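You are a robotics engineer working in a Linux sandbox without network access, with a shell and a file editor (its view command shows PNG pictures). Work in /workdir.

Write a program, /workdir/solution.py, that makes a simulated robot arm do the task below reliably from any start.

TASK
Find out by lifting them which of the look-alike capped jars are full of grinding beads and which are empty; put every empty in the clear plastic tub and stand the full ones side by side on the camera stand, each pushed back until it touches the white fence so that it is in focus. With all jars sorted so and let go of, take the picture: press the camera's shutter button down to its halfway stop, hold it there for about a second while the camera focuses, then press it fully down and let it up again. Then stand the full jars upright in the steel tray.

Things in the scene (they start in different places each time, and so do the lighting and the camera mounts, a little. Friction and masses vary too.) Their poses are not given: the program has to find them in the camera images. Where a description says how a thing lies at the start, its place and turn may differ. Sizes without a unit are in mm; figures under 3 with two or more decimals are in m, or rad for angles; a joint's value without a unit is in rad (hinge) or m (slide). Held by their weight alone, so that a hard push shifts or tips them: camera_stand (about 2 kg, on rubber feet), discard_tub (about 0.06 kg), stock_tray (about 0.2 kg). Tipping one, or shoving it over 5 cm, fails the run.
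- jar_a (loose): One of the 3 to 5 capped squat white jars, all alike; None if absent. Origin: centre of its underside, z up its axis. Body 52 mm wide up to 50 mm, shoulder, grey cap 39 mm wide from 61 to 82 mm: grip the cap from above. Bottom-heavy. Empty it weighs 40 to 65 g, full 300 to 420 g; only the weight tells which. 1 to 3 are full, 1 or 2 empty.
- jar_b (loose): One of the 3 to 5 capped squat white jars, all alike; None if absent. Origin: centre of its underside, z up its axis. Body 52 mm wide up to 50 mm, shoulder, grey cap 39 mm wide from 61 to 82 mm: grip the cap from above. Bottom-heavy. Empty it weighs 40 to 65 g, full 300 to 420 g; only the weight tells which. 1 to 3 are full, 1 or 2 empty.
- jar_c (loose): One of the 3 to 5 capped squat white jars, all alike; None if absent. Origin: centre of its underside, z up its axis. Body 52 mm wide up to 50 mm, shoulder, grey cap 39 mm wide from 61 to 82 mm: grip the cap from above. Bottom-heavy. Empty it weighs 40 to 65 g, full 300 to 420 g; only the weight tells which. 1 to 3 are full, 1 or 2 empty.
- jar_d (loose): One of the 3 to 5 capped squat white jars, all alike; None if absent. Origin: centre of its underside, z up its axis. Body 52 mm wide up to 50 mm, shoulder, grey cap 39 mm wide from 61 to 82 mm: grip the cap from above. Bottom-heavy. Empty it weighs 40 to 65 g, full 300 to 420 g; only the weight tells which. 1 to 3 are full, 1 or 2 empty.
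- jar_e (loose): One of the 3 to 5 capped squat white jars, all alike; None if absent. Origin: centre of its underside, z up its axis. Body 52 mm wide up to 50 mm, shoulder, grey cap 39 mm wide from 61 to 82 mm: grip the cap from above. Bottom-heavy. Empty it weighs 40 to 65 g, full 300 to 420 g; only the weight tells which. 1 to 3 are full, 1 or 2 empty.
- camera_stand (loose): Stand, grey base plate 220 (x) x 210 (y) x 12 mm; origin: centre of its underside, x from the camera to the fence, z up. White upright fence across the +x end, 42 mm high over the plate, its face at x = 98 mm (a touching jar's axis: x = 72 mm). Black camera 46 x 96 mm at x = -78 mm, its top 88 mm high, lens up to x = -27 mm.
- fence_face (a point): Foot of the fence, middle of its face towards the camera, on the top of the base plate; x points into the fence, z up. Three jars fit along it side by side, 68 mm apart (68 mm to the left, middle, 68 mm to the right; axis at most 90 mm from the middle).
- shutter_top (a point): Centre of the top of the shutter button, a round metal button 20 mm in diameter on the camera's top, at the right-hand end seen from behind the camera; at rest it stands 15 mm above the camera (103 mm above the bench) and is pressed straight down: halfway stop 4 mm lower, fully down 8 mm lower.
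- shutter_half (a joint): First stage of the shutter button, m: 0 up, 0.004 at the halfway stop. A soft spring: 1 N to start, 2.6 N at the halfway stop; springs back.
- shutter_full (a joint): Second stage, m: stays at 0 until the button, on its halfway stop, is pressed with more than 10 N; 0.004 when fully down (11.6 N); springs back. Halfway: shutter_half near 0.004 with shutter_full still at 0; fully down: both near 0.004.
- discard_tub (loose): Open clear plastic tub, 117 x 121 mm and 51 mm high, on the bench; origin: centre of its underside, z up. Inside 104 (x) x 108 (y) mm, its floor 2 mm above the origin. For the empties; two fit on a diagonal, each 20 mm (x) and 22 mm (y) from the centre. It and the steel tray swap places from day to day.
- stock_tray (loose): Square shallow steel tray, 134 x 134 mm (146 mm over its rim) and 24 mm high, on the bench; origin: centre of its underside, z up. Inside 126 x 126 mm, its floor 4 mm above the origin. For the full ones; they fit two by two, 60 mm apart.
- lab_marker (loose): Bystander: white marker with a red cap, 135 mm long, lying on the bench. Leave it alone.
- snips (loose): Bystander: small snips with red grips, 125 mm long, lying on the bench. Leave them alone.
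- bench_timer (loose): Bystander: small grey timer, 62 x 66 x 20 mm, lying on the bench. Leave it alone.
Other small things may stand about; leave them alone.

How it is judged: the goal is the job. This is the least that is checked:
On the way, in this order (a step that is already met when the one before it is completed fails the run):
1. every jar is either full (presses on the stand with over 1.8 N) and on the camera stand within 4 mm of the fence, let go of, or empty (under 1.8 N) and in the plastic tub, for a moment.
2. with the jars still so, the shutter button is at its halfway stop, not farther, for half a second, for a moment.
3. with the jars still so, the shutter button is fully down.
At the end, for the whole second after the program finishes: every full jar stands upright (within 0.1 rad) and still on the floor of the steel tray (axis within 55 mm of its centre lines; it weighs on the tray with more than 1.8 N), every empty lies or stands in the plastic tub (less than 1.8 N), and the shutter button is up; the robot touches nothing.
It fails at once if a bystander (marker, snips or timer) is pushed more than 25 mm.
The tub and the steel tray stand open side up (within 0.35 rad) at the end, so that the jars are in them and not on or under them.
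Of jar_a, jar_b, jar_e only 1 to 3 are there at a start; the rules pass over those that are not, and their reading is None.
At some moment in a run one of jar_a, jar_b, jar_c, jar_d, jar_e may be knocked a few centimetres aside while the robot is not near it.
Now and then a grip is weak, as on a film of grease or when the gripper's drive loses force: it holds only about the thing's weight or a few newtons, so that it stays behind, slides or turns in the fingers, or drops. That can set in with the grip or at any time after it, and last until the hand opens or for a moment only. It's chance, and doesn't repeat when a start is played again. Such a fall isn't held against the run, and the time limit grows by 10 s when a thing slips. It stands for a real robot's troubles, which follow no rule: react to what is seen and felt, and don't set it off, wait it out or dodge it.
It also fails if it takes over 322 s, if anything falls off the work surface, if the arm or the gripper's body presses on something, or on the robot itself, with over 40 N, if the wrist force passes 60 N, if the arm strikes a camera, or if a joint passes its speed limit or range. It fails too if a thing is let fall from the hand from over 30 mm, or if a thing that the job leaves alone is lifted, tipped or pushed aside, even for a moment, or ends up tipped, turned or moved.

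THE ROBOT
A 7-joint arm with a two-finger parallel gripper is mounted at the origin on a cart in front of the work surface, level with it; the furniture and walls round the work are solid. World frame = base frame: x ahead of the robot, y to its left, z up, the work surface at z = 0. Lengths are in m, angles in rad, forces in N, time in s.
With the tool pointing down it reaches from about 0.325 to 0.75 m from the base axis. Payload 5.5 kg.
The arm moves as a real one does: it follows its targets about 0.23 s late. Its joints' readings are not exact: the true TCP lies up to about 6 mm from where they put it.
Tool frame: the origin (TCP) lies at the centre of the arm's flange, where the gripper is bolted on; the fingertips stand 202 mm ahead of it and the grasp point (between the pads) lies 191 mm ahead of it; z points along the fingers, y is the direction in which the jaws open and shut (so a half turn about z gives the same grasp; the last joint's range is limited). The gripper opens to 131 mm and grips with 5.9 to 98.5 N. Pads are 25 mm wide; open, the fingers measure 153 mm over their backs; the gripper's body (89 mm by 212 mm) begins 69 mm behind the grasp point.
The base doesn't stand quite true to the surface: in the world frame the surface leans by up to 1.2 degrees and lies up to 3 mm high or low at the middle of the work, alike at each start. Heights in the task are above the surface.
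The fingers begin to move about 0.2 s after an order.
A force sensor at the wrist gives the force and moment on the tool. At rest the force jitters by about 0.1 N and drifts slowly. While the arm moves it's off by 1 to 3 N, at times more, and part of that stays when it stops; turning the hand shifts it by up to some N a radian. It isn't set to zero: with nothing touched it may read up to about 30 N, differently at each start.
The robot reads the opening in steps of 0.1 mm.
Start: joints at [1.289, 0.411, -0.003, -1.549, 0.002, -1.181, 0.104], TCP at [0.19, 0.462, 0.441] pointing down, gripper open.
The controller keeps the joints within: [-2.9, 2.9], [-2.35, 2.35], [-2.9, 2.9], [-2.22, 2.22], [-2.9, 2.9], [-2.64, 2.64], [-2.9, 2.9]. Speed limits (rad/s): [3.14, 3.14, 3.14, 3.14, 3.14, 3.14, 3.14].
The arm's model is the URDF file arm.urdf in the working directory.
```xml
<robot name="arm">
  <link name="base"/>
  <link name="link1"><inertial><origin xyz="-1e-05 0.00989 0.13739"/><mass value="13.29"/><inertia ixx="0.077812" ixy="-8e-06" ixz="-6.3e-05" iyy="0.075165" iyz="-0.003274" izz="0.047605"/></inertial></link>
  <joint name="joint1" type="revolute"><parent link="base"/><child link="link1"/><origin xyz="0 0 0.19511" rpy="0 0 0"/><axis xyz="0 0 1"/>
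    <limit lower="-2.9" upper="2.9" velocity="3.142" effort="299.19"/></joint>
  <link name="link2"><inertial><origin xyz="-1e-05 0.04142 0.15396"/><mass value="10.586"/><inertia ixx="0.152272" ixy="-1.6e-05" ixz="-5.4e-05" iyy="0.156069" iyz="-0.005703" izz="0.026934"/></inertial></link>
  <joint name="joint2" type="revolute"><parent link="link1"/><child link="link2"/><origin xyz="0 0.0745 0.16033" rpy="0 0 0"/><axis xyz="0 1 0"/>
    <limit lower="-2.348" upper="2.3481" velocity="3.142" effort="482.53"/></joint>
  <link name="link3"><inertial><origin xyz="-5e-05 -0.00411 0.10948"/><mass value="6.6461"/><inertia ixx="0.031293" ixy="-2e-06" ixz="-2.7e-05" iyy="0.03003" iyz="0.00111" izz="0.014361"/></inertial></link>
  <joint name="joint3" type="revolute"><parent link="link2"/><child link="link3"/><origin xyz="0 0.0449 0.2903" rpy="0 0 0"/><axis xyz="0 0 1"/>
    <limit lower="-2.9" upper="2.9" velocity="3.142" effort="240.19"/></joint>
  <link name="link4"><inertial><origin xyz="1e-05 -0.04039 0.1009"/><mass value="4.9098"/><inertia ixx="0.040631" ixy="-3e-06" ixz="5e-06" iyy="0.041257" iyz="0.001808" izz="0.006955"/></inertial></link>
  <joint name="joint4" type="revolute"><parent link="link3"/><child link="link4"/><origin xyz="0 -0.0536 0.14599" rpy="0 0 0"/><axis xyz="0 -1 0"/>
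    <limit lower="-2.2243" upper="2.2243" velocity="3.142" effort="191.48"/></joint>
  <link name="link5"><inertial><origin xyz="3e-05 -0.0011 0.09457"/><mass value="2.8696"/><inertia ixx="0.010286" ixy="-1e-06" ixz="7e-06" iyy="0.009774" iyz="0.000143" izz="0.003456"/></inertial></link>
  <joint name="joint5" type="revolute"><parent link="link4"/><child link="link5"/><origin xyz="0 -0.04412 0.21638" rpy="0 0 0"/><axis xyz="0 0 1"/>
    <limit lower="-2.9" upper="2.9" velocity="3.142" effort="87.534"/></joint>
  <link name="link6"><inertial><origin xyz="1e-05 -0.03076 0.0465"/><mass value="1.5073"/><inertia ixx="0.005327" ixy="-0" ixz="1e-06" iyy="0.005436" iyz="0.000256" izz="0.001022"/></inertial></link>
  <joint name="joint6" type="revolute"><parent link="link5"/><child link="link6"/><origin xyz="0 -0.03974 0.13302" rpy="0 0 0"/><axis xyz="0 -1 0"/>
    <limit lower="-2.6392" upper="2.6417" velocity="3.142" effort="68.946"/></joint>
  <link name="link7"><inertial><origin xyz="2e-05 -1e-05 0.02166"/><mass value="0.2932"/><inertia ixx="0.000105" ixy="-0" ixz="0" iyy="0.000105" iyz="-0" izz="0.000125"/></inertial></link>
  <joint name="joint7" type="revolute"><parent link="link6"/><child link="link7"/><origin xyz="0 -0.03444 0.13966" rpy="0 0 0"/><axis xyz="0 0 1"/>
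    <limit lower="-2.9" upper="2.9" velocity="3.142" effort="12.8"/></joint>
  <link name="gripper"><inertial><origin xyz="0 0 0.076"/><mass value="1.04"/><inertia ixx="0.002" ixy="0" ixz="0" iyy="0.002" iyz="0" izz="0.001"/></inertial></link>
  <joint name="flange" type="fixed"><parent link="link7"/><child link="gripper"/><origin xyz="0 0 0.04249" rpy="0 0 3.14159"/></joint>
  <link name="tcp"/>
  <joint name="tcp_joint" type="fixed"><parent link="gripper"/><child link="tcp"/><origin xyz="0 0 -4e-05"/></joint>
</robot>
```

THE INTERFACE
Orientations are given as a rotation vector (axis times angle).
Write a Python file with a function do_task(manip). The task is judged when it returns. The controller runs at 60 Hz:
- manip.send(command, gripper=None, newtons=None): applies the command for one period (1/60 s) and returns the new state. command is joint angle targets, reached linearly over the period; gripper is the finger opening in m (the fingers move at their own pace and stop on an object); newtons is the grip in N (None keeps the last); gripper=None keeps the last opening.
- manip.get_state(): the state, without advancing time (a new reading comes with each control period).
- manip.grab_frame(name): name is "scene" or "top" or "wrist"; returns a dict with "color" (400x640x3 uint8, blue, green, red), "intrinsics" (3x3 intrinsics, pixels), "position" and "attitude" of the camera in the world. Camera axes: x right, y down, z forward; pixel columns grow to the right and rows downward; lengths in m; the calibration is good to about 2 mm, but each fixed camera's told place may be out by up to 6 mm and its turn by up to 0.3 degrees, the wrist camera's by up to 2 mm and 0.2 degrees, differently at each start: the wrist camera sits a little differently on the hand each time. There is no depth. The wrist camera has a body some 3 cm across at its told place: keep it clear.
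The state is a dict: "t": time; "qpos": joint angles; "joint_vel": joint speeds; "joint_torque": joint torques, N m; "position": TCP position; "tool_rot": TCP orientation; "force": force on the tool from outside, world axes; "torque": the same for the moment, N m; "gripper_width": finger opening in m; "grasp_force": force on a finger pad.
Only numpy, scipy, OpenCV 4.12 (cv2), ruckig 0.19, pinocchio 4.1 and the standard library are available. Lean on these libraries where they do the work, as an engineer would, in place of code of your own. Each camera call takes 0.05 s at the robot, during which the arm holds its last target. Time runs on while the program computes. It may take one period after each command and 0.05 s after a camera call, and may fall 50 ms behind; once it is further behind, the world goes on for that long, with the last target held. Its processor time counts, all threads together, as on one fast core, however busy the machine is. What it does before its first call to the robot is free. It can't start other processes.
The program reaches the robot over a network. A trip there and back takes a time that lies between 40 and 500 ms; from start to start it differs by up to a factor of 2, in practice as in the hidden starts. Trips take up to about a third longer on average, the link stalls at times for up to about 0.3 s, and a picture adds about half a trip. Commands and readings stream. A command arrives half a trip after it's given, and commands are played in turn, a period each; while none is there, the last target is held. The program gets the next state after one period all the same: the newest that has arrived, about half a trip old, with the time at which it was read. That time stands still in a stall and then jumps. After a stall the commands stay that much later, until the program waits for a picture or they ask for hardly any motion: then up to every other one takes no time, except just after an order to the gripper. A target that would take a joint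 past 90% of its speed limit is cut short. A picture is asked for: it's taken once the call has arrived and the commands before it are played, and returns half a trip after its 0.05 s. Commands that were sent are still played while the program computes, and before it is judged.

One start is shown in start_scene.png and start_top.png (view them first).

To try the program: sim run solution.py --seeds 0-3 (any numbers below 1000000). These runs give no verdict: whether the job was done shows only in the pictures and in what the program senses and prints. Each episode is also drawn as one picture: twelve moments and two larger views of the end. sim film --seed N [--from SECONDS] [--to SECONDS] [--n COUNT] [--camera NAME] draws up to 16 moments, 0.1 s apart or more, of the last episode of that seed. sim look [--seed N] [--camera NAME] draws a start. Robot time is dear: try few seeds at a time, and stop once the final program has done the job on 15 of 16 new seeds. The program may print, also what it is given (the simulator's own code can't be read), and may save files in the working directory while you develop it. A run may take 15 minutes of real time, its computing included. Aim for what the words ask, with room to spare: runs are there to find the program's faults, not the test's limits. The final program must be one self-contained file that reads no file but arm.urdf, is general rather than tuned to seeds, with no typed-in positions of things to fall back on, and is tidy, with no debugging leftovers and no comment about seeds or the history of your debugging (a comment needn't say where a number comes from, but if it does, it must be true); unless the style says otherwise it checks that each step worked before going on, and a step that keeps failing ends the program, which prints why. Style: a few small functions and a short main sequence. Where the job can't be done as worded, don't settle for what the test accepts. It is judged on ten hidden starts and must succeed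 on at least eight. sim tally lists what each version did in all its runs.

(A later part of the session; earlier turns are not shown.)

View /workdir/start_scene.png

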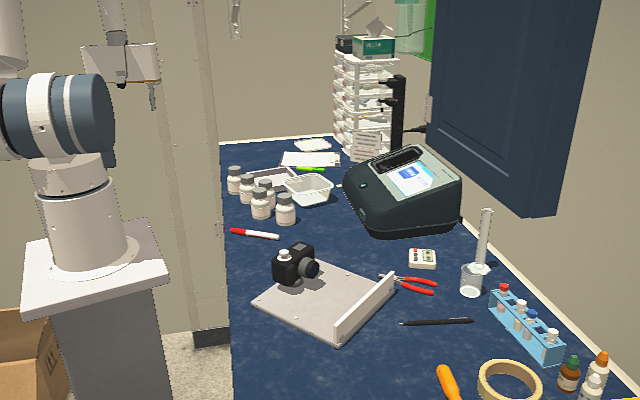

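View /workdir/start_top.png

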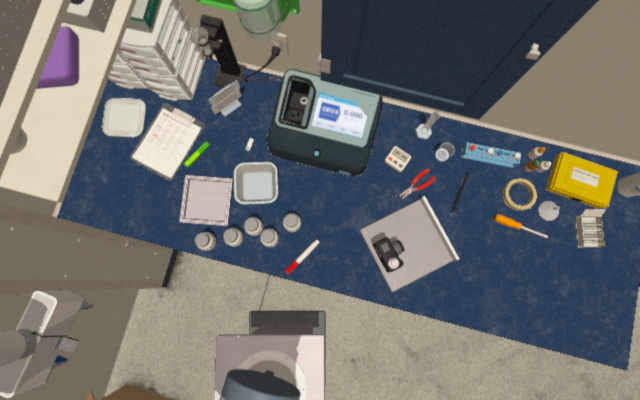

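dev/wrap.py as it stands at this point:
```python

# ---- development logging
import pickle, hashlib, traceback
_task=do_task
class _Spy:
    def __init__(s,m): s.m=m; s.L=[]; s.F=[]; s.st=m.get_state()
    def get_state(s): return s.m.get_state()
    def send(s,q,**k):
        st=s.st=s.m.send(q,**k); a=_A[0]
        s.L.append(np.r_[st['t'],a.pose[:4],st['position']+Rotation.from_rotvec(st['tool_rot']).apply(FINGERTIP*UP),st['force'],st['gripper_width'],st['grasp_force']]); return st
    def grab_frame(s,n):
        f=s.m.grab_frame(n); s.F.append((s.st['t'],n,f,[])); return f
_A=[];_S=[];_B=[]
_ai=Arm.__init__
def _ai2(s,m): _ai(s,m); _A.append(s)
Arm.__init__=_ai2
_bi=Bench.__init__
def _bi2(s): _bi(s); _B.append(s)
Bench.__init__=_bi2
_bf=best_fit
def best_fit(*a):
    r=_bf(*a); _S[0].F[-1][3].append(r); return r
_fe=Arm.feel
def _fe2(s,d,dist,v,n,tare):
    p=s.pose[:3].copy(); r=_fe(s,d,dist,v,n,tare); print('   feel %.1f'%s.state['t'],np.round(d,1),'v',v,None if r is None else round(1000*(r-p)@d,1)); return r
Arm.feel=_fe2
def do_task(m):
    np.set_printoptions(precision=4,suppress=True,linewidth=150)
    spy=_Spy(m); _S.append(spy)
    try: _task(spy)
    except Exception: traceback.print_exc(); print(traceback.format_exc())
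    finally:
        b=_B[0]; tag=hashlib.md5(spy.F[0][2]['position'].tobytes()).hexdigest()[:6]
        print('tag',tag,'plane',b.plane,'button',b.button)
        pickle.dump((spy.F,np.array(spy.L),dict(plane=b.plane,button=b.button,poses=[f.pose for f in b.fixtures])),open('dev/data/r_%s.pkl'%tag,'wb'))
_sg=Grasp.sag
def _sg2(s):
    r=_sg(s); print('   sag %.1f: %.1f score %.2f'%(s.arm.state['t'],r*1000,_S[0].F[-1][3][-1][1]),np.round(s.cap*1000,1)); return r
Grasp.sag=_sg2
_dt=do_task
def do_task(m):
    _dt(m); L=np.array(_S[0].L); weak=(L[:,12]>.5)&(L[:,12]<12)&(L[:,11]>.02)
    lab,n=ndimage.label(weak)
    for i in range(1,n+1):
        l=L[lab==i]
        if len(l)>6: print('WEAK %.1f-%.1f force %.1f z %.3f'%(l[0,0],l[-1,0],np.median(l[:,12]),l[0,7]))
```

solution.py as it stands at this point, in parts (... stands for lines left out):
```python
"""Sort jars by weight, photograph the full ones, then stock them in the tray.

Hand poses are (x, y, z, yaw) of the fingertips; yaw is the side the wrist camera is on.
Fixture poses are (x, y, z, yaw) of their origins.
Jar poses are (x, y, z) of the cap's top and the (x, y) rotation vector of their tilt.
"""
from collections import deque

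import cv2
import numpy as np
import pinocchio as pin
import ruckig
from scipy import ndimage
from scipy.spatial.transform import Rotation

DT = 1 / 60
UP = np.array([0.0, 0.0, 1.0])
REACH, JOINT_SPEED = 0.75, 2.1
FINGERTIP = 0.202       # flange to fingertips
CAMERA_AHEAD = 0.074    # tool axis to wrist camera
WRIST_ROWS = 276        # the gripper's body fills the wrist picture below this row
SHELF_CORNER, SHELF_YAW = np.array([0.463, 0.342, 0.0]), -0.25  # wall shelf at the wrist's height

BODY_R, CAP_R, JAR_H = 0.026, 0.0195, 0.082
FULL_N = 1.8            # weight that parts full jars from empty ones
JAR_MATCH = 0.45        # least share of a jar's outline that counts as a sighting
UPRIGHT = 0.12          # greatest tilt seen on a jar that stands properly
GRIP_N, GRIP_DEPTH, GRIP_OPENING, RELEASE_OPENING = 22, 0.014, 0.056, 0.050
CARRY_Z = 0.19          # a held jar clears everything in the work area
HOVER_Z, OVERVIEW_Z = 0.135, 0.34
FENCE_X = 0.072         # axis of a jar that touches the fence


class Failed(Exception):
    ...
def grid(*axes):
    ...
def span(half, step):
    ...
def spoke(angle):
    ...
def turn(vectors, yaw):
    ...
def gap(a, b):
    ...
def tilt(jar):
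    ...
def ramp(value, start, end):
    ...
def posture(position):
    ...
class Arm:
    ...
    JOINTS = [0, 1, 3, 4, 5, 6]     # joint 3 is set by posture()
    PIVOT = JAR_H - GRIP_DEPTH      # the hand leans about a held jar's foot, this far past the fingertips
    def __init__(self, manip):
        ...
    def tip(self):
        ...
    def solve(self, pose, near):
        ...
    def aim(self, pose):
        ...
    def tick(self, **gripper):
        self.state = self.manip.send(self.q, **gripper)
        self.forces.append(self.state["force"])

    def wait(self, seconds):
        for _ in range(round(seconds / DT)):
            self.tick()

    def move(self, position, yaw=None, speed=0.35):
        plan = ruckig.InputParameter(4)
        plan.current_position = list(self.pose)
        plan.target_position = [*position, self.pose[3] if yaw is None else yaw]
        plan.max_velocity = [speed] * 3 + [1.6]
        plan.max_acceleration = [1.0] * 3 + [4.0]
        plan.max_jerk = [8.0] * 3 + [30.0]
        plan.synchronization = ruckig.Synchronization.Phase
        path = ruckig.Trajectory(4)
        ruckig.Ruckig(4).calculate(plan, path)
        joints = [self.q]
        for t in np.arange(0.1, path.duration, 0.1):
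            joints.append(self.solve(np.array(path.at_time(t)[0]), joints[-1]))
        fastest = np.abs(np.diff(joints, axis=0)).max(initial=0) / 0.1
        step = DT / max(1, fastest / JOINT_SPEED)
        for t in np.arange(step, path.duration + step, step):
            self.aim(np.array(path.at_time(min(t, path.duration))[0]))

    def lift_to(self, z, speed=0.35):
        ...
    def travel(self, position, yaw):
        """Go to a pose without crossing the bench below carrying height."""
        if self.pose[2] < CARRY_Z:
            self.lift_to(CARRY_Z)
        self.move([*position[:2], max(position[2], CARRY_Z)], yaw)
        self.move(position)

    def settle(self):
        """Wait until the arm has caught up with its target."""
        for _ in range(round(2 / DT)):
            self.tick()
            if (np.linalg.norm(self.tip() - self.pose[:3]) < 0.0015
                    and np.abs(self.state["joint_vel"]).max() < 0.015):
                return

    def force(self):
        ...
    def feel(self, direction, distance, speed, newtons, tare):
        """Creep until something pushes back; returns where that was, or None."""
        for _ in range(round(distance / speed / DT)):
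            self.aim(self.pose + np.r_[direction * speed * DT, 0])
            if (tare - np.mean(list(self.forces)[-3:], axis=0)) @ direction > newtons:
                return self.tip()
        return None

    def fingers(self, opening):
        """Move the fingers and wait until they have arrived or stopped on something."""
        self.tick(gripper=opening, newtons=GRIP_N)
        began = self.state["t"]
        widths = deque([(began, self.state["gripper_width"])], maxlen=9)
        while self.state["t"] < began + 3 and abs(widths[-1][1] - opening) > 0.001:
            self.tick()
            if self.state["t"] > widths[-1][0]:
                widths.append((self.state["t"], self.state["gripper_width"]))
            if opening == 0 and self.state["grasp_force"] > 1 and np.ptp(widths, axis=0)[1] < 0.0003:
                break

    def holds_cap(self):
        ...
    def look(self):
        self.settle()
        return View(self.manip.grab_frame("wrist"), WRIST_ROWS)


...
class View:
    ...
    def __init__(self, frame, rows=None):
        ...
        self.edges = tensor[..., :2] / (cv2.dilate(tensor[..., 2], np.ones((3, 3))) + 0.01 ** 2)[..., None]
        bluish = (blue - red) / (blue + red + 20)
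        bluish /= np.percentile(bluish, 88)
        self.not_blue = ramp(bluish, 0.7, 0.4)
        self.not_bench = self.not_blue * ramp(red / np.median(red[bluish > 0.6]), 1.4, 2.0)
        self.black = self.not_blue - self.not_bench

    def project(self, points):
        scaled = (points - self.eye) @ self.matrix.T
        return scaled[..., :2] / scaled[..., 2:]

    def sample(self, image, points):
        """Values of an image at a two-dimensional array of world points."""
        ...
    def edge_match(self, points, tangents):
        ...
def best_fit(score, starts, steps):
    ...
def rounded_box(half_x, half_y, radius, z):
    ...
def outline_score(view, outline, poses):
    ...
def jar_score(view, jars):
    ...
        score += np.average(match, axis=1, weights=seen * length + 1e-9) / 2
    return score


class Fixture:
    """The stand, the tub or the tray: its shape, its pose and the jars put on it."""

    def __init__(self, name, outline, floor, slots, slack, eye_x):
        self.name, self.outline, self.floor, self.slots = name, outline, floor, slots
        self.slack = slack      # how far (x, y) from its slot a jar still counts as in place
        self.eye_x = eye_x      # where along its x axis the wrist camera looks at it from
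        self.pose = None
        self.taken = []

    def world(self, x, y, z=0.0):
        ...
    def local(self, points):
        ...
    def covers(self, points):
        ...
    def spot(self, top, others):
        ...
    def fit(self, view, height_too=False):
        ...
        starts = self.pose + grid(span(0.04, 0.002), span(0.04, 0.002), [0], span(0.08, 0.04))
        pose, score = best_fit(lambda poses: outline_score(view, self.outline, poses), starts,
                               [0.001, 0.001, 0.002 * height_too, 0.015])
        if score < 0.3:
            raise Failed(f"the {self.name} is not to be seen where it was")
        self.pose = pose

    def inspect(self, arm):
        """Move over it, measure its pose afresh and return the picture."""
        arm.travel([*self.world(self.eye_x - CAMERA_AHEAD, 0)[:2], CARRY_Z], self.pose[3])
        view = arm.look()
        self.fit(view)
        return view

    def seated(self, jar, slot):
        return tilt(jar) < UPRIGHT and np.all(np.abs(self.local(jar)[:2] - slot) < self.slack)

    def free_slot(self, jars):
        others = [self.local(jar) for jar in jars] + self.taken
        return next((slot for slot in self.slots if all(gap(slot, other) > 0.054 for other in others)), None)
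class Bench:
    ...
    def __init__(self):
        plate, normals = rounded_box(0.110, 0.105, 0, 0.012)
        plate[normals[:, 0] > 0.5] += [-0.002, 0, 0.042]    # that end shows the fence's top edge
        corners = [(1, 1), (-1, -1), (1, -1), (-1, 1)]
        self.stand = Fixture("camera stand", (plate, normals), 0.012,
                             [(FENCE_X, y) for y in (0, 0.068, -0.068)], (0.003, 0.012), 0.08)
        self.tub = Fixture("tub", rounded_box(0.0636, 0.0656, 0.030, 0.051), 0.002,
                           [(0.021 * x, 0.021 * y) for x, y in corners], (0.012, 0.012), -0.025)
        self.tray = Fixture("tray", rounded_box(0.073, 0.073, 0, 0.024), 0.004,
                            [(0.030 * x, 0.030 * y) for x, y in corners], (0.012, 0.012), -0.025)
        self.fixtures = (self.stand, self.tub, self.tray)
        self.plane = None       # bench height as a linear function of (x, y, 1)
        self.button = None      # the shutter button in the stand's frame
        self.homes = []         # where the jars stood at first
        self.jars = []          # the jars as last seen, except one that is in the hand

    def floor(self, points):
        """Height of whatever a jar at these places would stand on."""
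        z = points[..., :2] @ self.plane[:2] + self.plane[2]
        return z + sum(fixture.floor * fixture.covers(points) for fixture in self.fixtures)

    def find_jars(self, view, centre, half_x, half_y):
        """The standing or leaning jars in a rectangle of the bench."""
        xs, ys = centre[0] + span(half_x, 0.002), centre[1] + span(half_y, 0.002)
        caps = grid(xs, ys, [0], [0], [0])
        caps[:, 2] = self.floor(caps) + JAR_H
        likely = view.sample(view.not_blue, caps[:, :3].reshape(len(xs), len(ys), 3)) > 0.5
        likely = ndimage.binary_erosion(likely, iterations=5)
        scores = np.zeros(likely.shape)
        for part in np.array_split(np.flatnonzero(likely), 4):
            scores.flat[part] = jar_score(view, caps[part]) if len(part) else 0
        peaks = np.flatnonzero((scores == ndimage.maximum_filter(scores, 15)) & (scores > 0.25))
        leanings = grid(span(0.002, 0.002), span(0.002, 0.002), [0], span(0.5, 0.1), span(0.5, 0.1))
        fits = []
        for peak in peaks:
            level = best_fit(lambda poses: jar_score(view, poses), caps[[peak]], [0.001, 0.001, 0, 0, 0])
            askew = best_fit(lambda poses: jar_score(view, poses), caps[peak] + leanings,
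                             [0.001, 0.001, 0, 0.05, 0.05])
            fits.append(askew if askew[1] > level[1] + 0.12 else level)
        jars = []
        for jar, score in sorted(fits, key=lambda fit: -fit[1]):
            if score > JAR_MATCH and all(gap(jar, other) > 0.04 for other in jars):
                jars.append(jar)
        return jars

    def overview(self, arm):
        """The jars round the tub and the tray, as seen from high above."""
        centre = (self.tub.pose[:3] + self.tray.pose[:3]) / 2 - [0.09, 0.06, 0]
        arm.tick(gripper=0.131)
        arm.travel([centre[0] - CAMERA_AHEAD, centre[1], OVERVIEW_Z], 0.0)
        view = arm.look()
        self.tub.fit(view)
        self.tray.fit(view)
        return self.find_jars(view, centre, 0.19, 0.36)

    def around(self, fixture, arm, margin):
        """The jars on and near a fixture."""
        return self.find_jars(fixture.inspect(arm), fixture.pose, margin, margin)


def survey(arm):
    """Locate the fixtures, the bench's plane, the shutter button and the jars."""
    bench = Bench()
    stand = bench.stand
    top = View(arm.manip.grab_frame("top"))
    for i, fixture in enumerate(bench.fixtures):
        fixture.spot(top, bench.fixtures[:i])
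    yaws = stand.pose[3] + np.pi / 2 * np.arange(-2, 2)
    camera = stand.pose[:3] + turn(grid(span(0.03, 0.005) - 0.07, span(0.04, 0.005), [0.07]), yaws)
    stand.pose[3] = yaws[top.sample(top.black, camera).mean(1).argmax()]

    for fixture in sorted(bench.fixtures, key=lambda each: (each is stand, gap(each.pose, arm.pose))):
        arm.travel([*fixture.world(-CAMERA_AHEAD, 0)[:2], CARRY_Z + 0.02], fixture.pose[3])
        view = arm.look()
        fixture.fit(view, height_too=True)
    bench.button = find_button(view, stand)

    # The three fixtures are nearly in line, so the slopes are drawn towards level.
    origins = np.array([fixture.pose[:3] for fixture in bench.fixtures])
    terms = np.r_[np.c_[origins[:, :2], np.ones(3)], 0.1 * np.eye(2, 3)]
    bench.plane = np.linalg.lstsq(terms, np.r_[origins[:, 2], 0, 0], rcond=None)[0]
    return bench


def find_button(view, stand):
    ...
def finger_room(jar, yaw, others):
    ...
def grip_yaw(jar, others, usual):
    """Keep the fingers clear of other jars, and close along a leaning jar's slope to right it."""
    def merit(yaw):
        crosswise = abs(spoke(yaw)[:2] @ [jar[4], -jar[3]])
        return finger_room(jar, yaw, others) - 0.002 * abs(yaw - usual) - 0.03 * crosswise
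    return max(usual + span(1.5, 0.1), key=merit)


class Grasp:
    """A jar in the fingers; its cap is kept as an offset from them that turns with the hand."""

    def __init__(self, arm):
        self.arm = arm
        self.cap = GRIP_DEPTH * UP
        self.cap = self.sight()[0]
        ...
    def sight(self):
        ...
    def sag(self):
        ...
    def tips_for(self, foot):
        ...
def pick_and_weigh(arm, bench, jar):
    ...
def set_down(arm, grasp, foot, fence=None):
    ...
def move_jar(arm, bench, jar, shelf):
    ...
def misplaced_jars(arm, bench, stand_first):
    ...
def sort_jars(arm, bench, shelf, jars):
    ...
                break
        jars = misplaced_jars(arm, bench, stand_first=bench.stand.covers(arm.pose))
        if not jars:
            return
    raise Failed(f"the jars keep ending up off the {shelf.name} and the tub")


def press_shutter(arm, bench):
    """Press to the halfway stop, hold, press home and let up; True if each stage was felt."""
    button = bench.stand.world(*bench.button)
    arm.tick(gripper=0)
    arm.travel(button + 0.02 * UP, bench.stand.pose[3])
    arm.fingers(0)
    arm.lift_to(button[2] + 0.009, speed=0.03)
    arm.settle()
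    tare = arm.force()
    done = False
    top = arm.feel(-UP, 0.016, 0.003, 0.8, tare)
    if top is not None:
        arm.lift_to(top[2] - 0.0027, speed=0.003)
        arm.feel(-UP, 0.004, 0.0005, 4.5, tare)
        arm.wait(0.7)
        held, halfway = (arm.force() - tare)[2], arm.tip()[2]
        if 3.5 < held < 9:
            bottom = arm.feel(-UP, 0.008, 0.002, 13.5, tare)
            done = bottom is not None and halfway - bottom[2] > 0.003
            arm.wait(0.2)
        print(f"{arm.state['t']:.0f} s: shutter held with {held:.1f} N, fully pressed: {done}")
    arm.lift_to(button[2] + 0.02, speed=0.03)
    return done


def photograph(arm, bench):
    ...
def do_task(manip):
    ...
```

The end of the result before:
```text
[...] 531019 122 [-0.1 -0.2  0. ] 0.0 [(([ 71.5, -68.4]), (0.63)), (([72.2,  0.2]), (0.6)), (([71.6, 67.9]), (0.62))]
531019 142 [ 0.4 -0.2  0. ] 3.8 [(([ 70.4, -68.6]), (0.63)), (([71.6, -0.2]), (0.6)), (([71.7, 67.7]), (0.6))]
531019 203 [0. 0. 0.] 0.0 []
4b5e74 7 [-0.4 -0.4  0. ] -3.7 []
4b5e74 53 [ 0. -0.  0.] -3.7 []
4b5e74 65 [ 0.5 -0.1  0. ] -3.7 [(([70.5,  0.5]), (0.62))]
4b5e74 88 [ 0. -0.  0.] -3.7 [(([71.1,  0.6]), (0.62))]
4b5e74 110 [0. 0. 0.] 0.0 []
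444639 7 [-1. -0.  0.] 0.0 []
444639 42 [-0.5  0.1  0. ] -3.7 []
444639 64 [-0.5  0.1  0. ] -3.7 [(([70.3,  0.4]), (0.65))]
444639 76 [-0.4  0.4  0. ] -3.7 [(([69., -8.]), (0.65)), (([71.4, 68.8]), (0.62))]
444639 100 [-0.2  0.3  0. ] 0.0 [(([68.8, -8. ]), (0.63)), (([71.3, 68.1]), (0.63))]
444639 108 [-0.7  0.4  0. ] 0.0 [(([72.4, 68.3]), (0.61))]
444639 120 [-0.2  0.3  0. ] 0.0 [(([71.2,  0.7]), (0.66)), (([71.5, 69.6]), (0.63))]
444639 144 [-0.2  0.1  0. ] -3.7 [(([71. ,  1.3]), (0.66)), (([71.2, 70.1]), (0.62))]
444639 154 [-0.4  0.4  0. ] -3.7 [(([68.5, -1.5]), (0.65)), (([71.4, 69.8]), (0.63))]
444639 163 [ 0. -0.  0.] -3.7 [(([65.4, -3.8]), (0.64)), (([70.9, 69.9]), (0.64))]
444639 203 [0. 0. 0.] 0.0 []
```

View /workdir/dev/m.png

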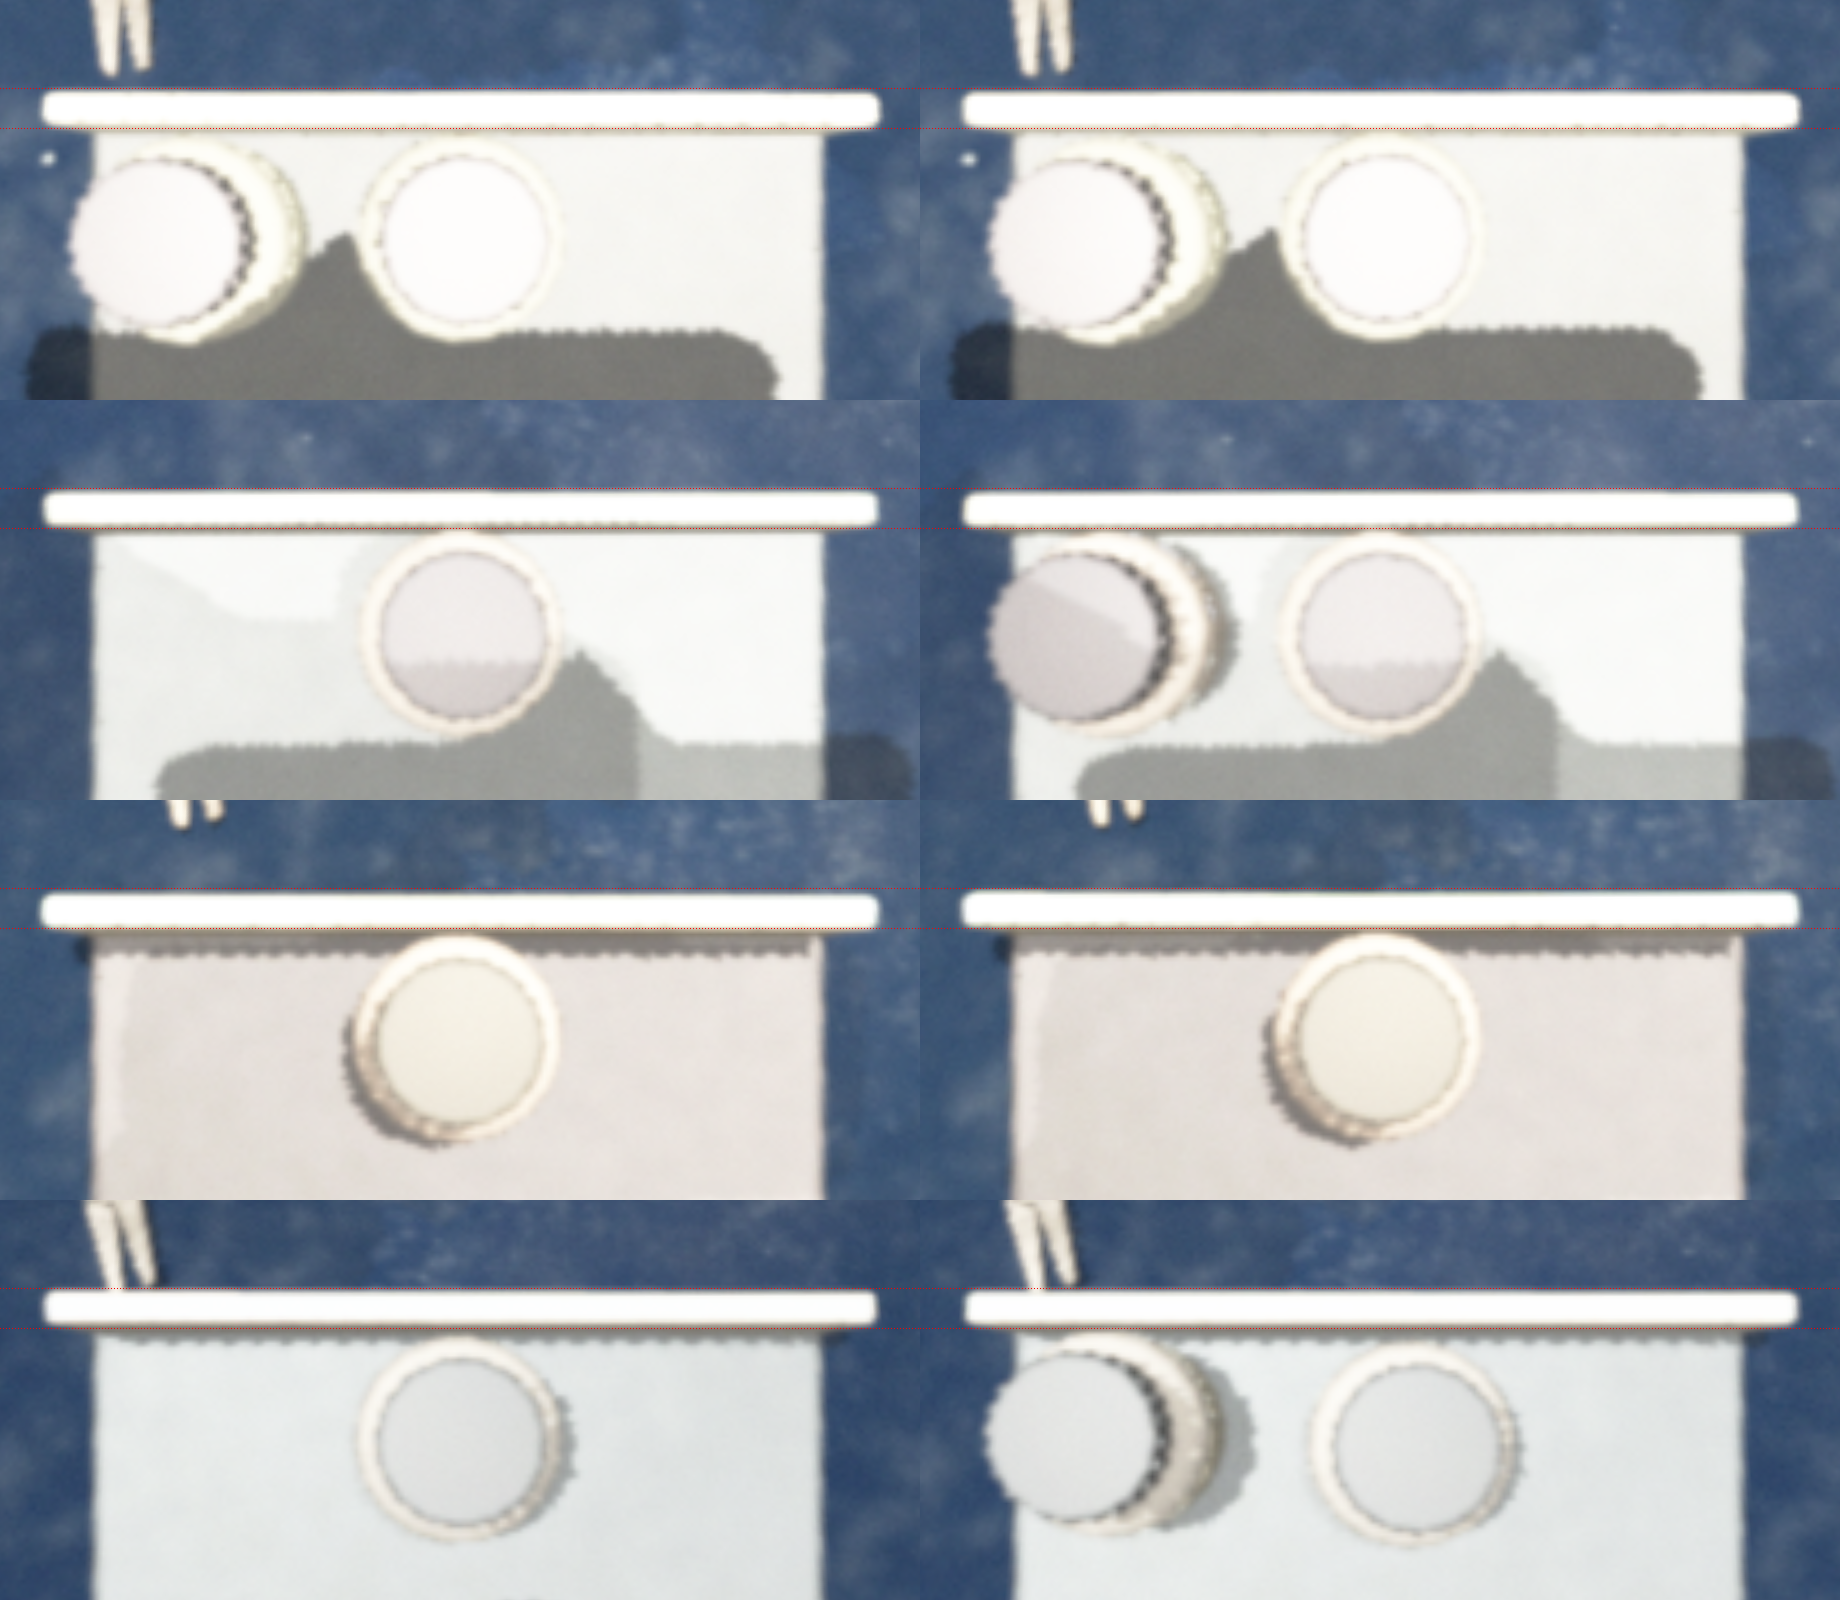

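```bash
cd /workdir; cp solution.py dev/v1.py; python3 - <<'E'
s=open('solution.py').read()
def rep(a,b,n=1):
    global s
    assert s.count(a)>=1,a
    s=s.replace(a,b)
def between(a,b,new):
    global s
    i=s.index(a); j=s.index(b,i); s=s[:i]+new+s[j:]

rep("GRIP_N, GRIP_DEPTH, GRIP_OPENING, RELEASE_OPENING = 22, 0.014, 0.056, 0.050",
    "LIGHT_N, GRIP_N, FIRM_N = 6, 22, 45\nGRIP_DEPTH = 0.014      # fingertips below the cap's top\nWIDE_OPENING, GRIP_OPENING, RELEASE_OPENING = 0.131, 0.056, 0.050")
between("    def move(self","    def settle",'''    def move(self, position, yaw=None, speed=0.35, bulge=(0, 0)):
        """Move in a line, or in an arc whose middle lies a bulge (x, y) off that line."""
        start = self.pose
        plan = ruckig.InputParameter(4)
        plan.current_position = list(start)
        plan.target_position = [*position, start[3] if yaw is None else yaw]
        plan.max_velocity = [speed] * 3 + [1.6]
        plan.max_acceleration = [1.0] * 3 + [4.0]
        plan.max_jerk = [8.0] * 3 + [30.0]
        plan.synchronization = ruckig.Synchronization.Phase
        path = ruckig.Trajectory(4)
        ruckig.Ruckig(4).calculate(plan, path)

        def pose_at(t):
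            pose = np.array(path.at_time(min(t, path.duration))[0])
            share = gap(pose, start) / max(gap(position, start), 1e-9)
            return pose + 4 * share * (1 - share) * np.r_[bulge, 0, 0]

        joints = [self.q]
        for t in np.arange(0.1, path.duration, 0.1):
            joints.append(self.solve(pose_at(t), joints[-1]))
        fastest = np.abs(np.diff(joints, axis=0)).max(initial=0) / 0.1
        step = DT / max(1, fastest / JOINT_SPEED)
        for t in np.arange(step, path.duration + step, step):
            self.aim(pose_at(t))

    def lift_to(self, z, speed=0.35):
        self.move([*self.pose[:2], z], speed=speed)

    def travel(self, position, yaw, opening=None, bulge=(0, 0)):
        """Go to a pose without crossing the bench, or moving the fingers, below carrying height."""
        if self.pose[2] < CARRY_Z:
            self.lift_to(CARRY_Z)
        self.tick(gripper=opening)
        self.move([*position[:2], max(position[2], CARRY_Z)], yaw, bulge=bulge)
        self.move(position)

''')
rep("def fingers(self, opening):","def fingers(self, opening, newtons=GRIP_N):")
rep("self.tick(gripper=opening, newtons=GRIP_N)","self.tick(gripper=opening, newtons=newtons)")
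rep('''        return View(self.manip.grab_frame("wrist"), WRIST_ROWS)''','''        frame = self.manip.grab_frame("wrist")
        self.state = self.manip.get_state()
        return View(frame, WRIST_ROWS)''')
rep("slack, eye_x):","slack, eye):")
rep("        self.eye_x = eye_x      # where along its x axis the wrist camera looks at it from","        self.eye = eye          # where (x, y) over it the wrist camera looks from")
between("    def inspect(self","    def seated",'''    def viewpoint(self, shift=0.0):
        """Where the fingertips go to look at it."""
        return np.r_[self.world(self.eye[0] - CAMERA_AHEAD - shift, self.eye[1])[:2], CARRY_Z + shift]

''')
rep("(0.003, 0.012), 0.08)","(0.0025, 0.012), (0.08, 0.035))")
rep("(0.012, 0.012), -0.025)","(0.012, 0.012), (-0.025, 0))")
rep('''        self.plane = None  ''','''        self.top = None         # the overhead picture of the start
        self.plane = None  ''')
between("    def find_jars(self","        scores = np.zeros(likely.shape)",'''    def places(self, view, centre, half_x, half_y, cell, height):
        """A grid of points at a height over a rectangle, and which of them are not bare bench."""
        xs, ys = centre[0] + span(half_x, cell), centre[1] + span(half_y, cell)
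        points = grid(xs, ys, [height])
        points[:, 2] += self.floor(points)
        likely = view.sample(view.not_blue, points.reshape(len(xs), len(ys), 3)) > 0.5
        return points, ndimage.binary_erosion(likely, iterations=round(0.01 / cell))

    def find_jars(self, view, *area):
        """The standing or leaning jars in an area (centre, half x, half y)."""
        caps, likely = self.places(view, *area, 0.002, JAR_H)
        caps = np.c_[caps, np.zeros((len(caps), 2))]
''')
between("    def overview(self","def survey",'''    def find_fallen(self, view, *area):
        """The best match for a jar on its side in an area, as a list of one or none."""
        def lying(poses):   # from the middle of the body and the heading of the cap
            return np.c_[poses[:, :3] + 0.057 * spoke(poses[:, 3]), np.pi / 2 * spoke(poses[:, 3] + np.pi / 2)[:, :2]]

        middles, likely = self.places(view, *area, 0.004, BODY_R)
        middles = middles[likely.ravel()]
        if not len(middles):
            return []
        rough, fits = view.blurred(), []
        for heading in np.arange(0, 2 * np.pi, np.pi / 12):
            poses = np.c_[middles, np.full(len(middles), heading)]
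            start, _ = best_fit(lambda poses: jar_score(rough, lying(poses)), poses, [0.002, 0.002, 0, 0.08])
            fits.append(best_fit(lambda poses: jar_score(view, lying(poses)), start[None], [0.001, 0.001, 0, 0.03]))
        pose, score = max(fits, key=lambda fit: fit[1])
        return list(lying(pose[None])) if score > JAR_MATCH else []

    def clearest_arc(self, start, end):
        """The bulge of the short arc that passes over the fewest things a slipping jar could hit."""
        bulges = grid(span(0.12, 0.015), span(0.12, 0.015), [0])
        share = np.linspace(0, 1, 40)[:, None]
        arcs = start[:3] + share * (end[:3] - start[:3]) + 4 * share * (1 - share) * bulges[:, None]
        under = arcs[:, :, None] * [1, 1, 0] + 0.03 * spoke(np.arange(8) * np.pi / 4)
        under = under.reshape(len(bulges), -1, 3)
        things = self.top.sample(self.top.not_blue, under)
        for home in self.homes:
            things[np.linalg.norm(under[..., :2] - home[:2], axis=-1) < 0.045] = 0
        for jar in self.jars:
            things[np.linalg.norm(under[..., :2] - jar[:2], axis=-1) < BODY_R] = 2
        x, y, _ = np.moveaxis(self.stand.local(under), -1, 0)
        things[self.stand.covers(under)] = 0.1
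        things[(np.abs(x + 0.064) < 0.037) & (np.abs(y) < 0.048)] = 2      # the stand's camera
        steps = np.linalg.norm(np.gradient(arcs, axis=1), axis=-1)
        cost = (steps * (1 + 10 * things.reshape(*steps.shape, -1).mean(-1))).sum(1)
        return bulges[cost.argmin(), :2]

    def look_over_bench(self, arm, shift):
        """Look down on the tub, the tray and the bench before them; returns the view and its area."""
        centre = (self.tub.pose[:3] + self.tray.pose[:3]) / 2 - [0.09, 0.06 + 2 * shift, 0]
        arm.travel([centre[0] - CAMERA_AHEAD, centre[1], OVERVIEW_Z], 0.0, WIDE_OPENING)
        view = arm.look()
        self.tub.fit(view)
        self.tray.fit(view)
        return view, (centre, 0.19, 0.36)

    def look_over_stand(self, arm, shift):
        """Look down on the stand and its surroundings; returns the view and its area."""
        arm.travel(self.stand.viewpoint(shift), self.stand.pose[3], WIDE_OPENING)
        view = arm.look()
        self.stand.fit(view)
        return view, (self.stand.pose, 0.2, 0.2)


''')
rep('''    top = View(arm.manip.grab_frame("top"))''','''    top = bench.top = View(arm.manip.grab_frame("top"))''')
rep('''    def project(self''','''    def blurred(self):
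        rough = copy(self)
        rough.edges = cv2.GaussianBlur(self.edges, (0, 0), 1.5)
        return rough

    def project(self''')
rep("from collections import deque\n","from collections import deque\nfrom copy import copy\n")
between("class Grasp","def press_shutter",'''def sag(arm):
    """How far the held jar may have slid down; to the slanting camera that looks like a shift ahead."""
    view = arm.look()
    hand = Rotation.from_rotvec(arm.state["tool_rot"])
    lean = np.cross(UP, hand.apply(-UP))[:2]

    def jars(shifts):
        caps = arm.state["position"] + hand.apply(shifts + (FINGERTIP - GRIP_DEPTH) * UP)
        return np.c_[caps, np.tile(lean, (len(caps), 1))]

    shift, score = best_fit(lambda shifts: jar_score(view, jars(shifts)),
                            grid(span(0.008, 0.001), span(0.004, 0.001), [0]), [0.001, 0.001, 0])
    return min(2.3 * abs(shift[0]), GRIP_DEPTH) if score > 0.35 else GRIP_DEPTH


def pick_and_weigh(arm, bench, jar):
    """Grip a jar by its cap and lift it a little; returns its weight, or None if it is not held."""
    others = [other for other in bench.jars if other is not jar]
    yaw = grip_yaw(jar, others, bench.stand.pose[3] if bench.stand.covers(jar) else 0.0)
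    arm.travel([*jar[:2], HOVER_Z], yaw, GRIP_OPENING)
    seen = sorted(bench.find_jars(arm.look(), jar, 0.09, 0.09), key=lambda other: gap(other, jar))
    if not seen or gap(seen[0], jar) > 0.015 or finger_room(seen[0], yaw, seen[1:]) < 0.002:
        print("the jars are not as last seen; looking again")
        return None
    jar, bench.jars = seen[0], others
    arm.move([*jar[:2], jar[2] + 0.015])
    arm.lift_to(jar[2] - GRIP_DEPTH, speed=0.08)
    arm.settle()
    tare = arm.force()
    arm.fingers(0)
    arm.lift_to(arm.pose[2] + 0.02, speed=0.06)
    arm.settle()
    hanging = arm.force()
    if sag(arm) < 0.006 and arm.holds_cap() and arm.state["grasp_force"] > GRIP_N / 2:
        return (tare - hanging)[2]
    print("the grip did not hold; trying afresh")
    if arm.holds_cap():
        arm.feel(-UP, 0.02, 0.006, 1.5, hanging)
    arm.fingers(GRIP_OPENING)
    return None


def set_down(arm, foot, fence=None):
    """Lower the held jar to a point, pushing it on to the fence if there is one, and let go.

    Returns the weight that left the hand, or None if the jar was not properly put down.
    """
    tips = foot + (JAR_H - GRIP_DEPTH) * UP
    arm.travel(tips + 0.022 * UP, arm.pose[3])
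    arm.lift_to(tips[2] + 0.003 + max(sag(arm), 0.002), speed=0.06)
    if not arm.holds_cap():
        return None
    arm.settle()
    hanging = arm.force()
    at_fence = True
    if fence is not None:
        arm.tick(newtons=FIRM_N)
        at_fence = arm.feel(fence, 0.014, 0.003, 1.5, hanging) is not None
    touch = arm.feel(-UP, 0.025, 0.004, 1.5 if fence is None else 7, hanging)
    if touch is not None:
        arm.lift_to(touch[2])
    arm.wait(0.2)
    placed = at_fence and touch is not None and arm.holds_cap()
    arm.fingers(RELEASE_OPENING)
    weight = (arm.force() - hanging)[2]
    return weight if placed else None


def stand_up(arm, bench, jar):
    """Lift a fallen jar by a light hold on its cap, so that it swings upright, and put it back."""
    heading = np.arctan2(-jar[3], jar[4])
    yaw = (heading + np.pi / 2) % np.pi - np.pi / 2
    arm.travel([*jar[:2], HOVER_Z], yaw, GRIP_OPENING)
    for jar in bench.find_fallen(arm.look(), jar, 0.08, 0.08):
        cap = jar[:3] - 0.004 * spoke(np.arctan2(-jar[3], jar[4]))
        arm.move(cap + 0.025 * UP, speed=0.08)
        arm.settle()
        if arm.feel(-UP, 0.03, 0.01, 2, arm.force()) is None:
            arm.settle()
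            arm.fingers(0, LIGHT_N)
            arm.lift_to(cap[2] + 0.06, speed=0.03)
            arm.settle()
            arm.feel(-UP, 0.06, 0.006, 1.5, arm.force())
            arm.fingers(GRIP_OPENING)


def move_jar(arm, bench, jar, shelf):
    """Weigh a jar and put it on the shelf if it is full, else in the tub; True if that went well."""
    weight = pick_and_weigh(arm, bench, jar)
    if weight is None:
        return False
    full = weight > FULL_N
    target = shelf if full else bench.tub
    print(f"{arm.state['t']:.0f} s: jar of {weight:.1f} N goes to the {target.name}")
    arm.travel(target.viewpoint(), target.pose[3], bulge=bench.clearest_arc(arm.pose, target.viewpoint()))
    view = arm.look()
    if not arm.holds_cap():
        print("the jar slipped out on the way")
        return False
    target.fit(view)
    slot = target.free_slot(bench.find_jars(view, target.pose, 0.13, 0.13))
    if slot is None:
        print("no room for the jar yet; putting it aside")
        home = max(bench.homes, key=lambda place: min((gap(place, other) for other in bench.jars), default=1))
        set_down(arm, home[:3] - JAR_H * UP)
        return False
    foot = target.world(*slot, target.floor)
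    if target is bench.stand:
        fence = spoke(target.pose[3])
        weight = set_down(arm, foot - 0.005 * fence, fence)
    else:
        weight = set_down(arm, foot)
    if weight is None or (weight > FULL_N) != full:
        print("the jar was not put down as planned")
        return False
    target.taken.append(slot)
    return True


# ---------------------------------------------------------------- the job

def misplaced_jars(arm, bench, stand_first):
    """Look the work over and return jars that are not where they were put; none if all are.

    If a jar is unaccounted for, look again from elsewhere, this time for a fallen one too.
    """
    rounds = [(bench.look_over_bench, [bench.tub, bench.tray]), (bench.look_over_stand, [bench.stand])]
    for shift in (0.0, 0.05):
        bench.jars, seated, views = [], {}, []
        for look, fixtures in rounds[::-1] if stand_first else rounds:
            view, area = look(arm, shift)
            views.append((view, area))
            jars = [jar for jar in bench.find_jars(view, *area)
                    if all(gap(jar, other) > 0.035 for other in bench.jars)
                    and (bench.stand in fixtures or not bench.stand.covers(jar))]
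            bench.jars += jars
            bench.homes = bench.homes or jars
            for fixture in fixtures:
                seated[fixture] = [slot for slot in fixture.taken if any(fixture.seated(jar, slot) for jar in jars)]
                jars = [jar for jar in jars if not any(fixture.seated(jar, slot) for slot in seated[fixture])]
            if jars:
                break
        if not jars and sum(map(len, seated.values())) < max(len(bench.homes), 3):
            jars = [jar for view, area in views if shift for jar in bench.find_fallen(view, *area)]
            if not jars:
                continue
        for fixture, slots in seated.items():
            fixture.taken = slots
        return sorted(jars, key=lambda jar: (not any(each.covers(jar) for each in bench.fixtures),
                                             gap(jar, bench.stand.pose)))
    raise Failed("a jar is missing")


def sort_jars(arm, bench, shelf, jars):
    """Move jars until a fresh look finds the full ones on the shelf and the empties in the tub."""
    for _ in range(10):
        for jar in jars:
            if tilt(jar) > 1:
                stand_up(arm, bench, jar)
                break
            if not move_jar(arm, bench, jar, shelf):
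                break
        jars = misplaced_jars(arm, bench, stand_first=bench.stand.covers(arm.pose))
        if not jars:
            return
    raise Failed(f"the jars keep ending up off the {shelf.name} and the tub")


''')
rep('''    arm.tick(gripper=0)
    arm.travel(button + 0.02 * UP, bench.stand.pose[3])''','''    arm.travel(button + 0.02 * UP, bench.stand.pose[3], opening=0)''')
open('solution.py','w').write(s)
w=open('dev/wrap.py').read()
i=w.index('_sg=Grasp.sag'); j=w.index('_dt=do_task')
w=w[:i]+'''_sg=sag
def sag(arm):
    r=_sg(arm); print('   sag %.1f: %.1f score %.2f'%(arm.state['t'],r*1000,_S[0].F[-1][3][-1][1]),np.round(_S[0].F[-1][3][-1][0]*1000,1)); return r
'''+w[j:]
open('dev/wrap.py','w').write(w)
E
cat > dev/x1.py <<'E'

def do_task(manip):
    arm=Arm(manip); bench=survey(arm); jars=misplaced_jars(arm,bench,False)
    for jar in sorted(jars,key=lambda j:-j[0])[:0]: pass
    spot=np.array([.40,-.52,0.]); spot[2]=bench.floor(spot)
    kinds=set()
    for jar in jars:
        w=pick_and_weigh(arm,bench,jar); print('w',w)
        if w is None: continue
        if (w>FULL_N) in kinds: arm.feel(-UP,.022,.006,1.5,arm.force()); arm.fingers(.056); continue
        kinds.add(w>FULL_N)
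        spot=np.array([.33,-.52,0.]) if w>FULL_N else np.array([.25,-.58,0]); spot[2]=bench.floor(spot)
        set_down(arm,spot); d=spoke(-0.5)
        arm.travel(spot-.045*d+.074*UP,-.5,0); arm.move(spot+.035*d+.07*UP,speed=.05)
        arm.travel([*spot[:2],.25],-1,WIDE_OPENING); v=arm.look()
        print('up',bench.find_jars(v,spot,.15,.15)); f=bench.find_fallen(v,spot+.04*d,.1,.1); print('fallen',f,arm.state['t'])
        for j in f: stand_up(arm,bench,j)
        arm.travel([*spot[:2],.25],-1,WIDE_OPENING); print('after',bench.find_jars(arm.look(),spot,.15,.15),arm.state['t'])
        if len(kinds)==2: break
E
cat solution.py dev/x1.py dev/wrap.py > dev/w.py; sim run dev/w.py --seeds 6
```

```text
seed 6: ran (40.77 s, 2.17 s of it while the program computed)
  peaks (forces smoothed over 0.04 s; joint_speed as a share of its limit): {'wrist_N': 28.96, 'joint_speed': 0.6}
  printed:
       sag 16.5: 0.6 score 0.56 [-0.2  0.   0. ]
    w 0.5764789285239236
       sag 21.1: 0.6 score 0.53 [-0.2 -0.5  0. ]
       feel 24.3 [-0. -0. -1.] v 0.004 -2.1
    up [array([ 0.31  , -0.6082,  0.0762, -0.05  ,  0.05  ])]
    fallen [] 32.125
    after [array([ 0.3088, -0.6095,  0.0762,  0.    ,  0.    ])] 32.6667
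    the jars are not as last seen; looking again
    w None
    the jars are not as last seen; looking again
    w None
    tag 444639 plane [ 0.0119  0.0131 -0.0014] button [-0.0756 -0.0276  0.103 ]
seed 6 drawn, picture: /workdir/pics/film_21_6.png
1 run
```

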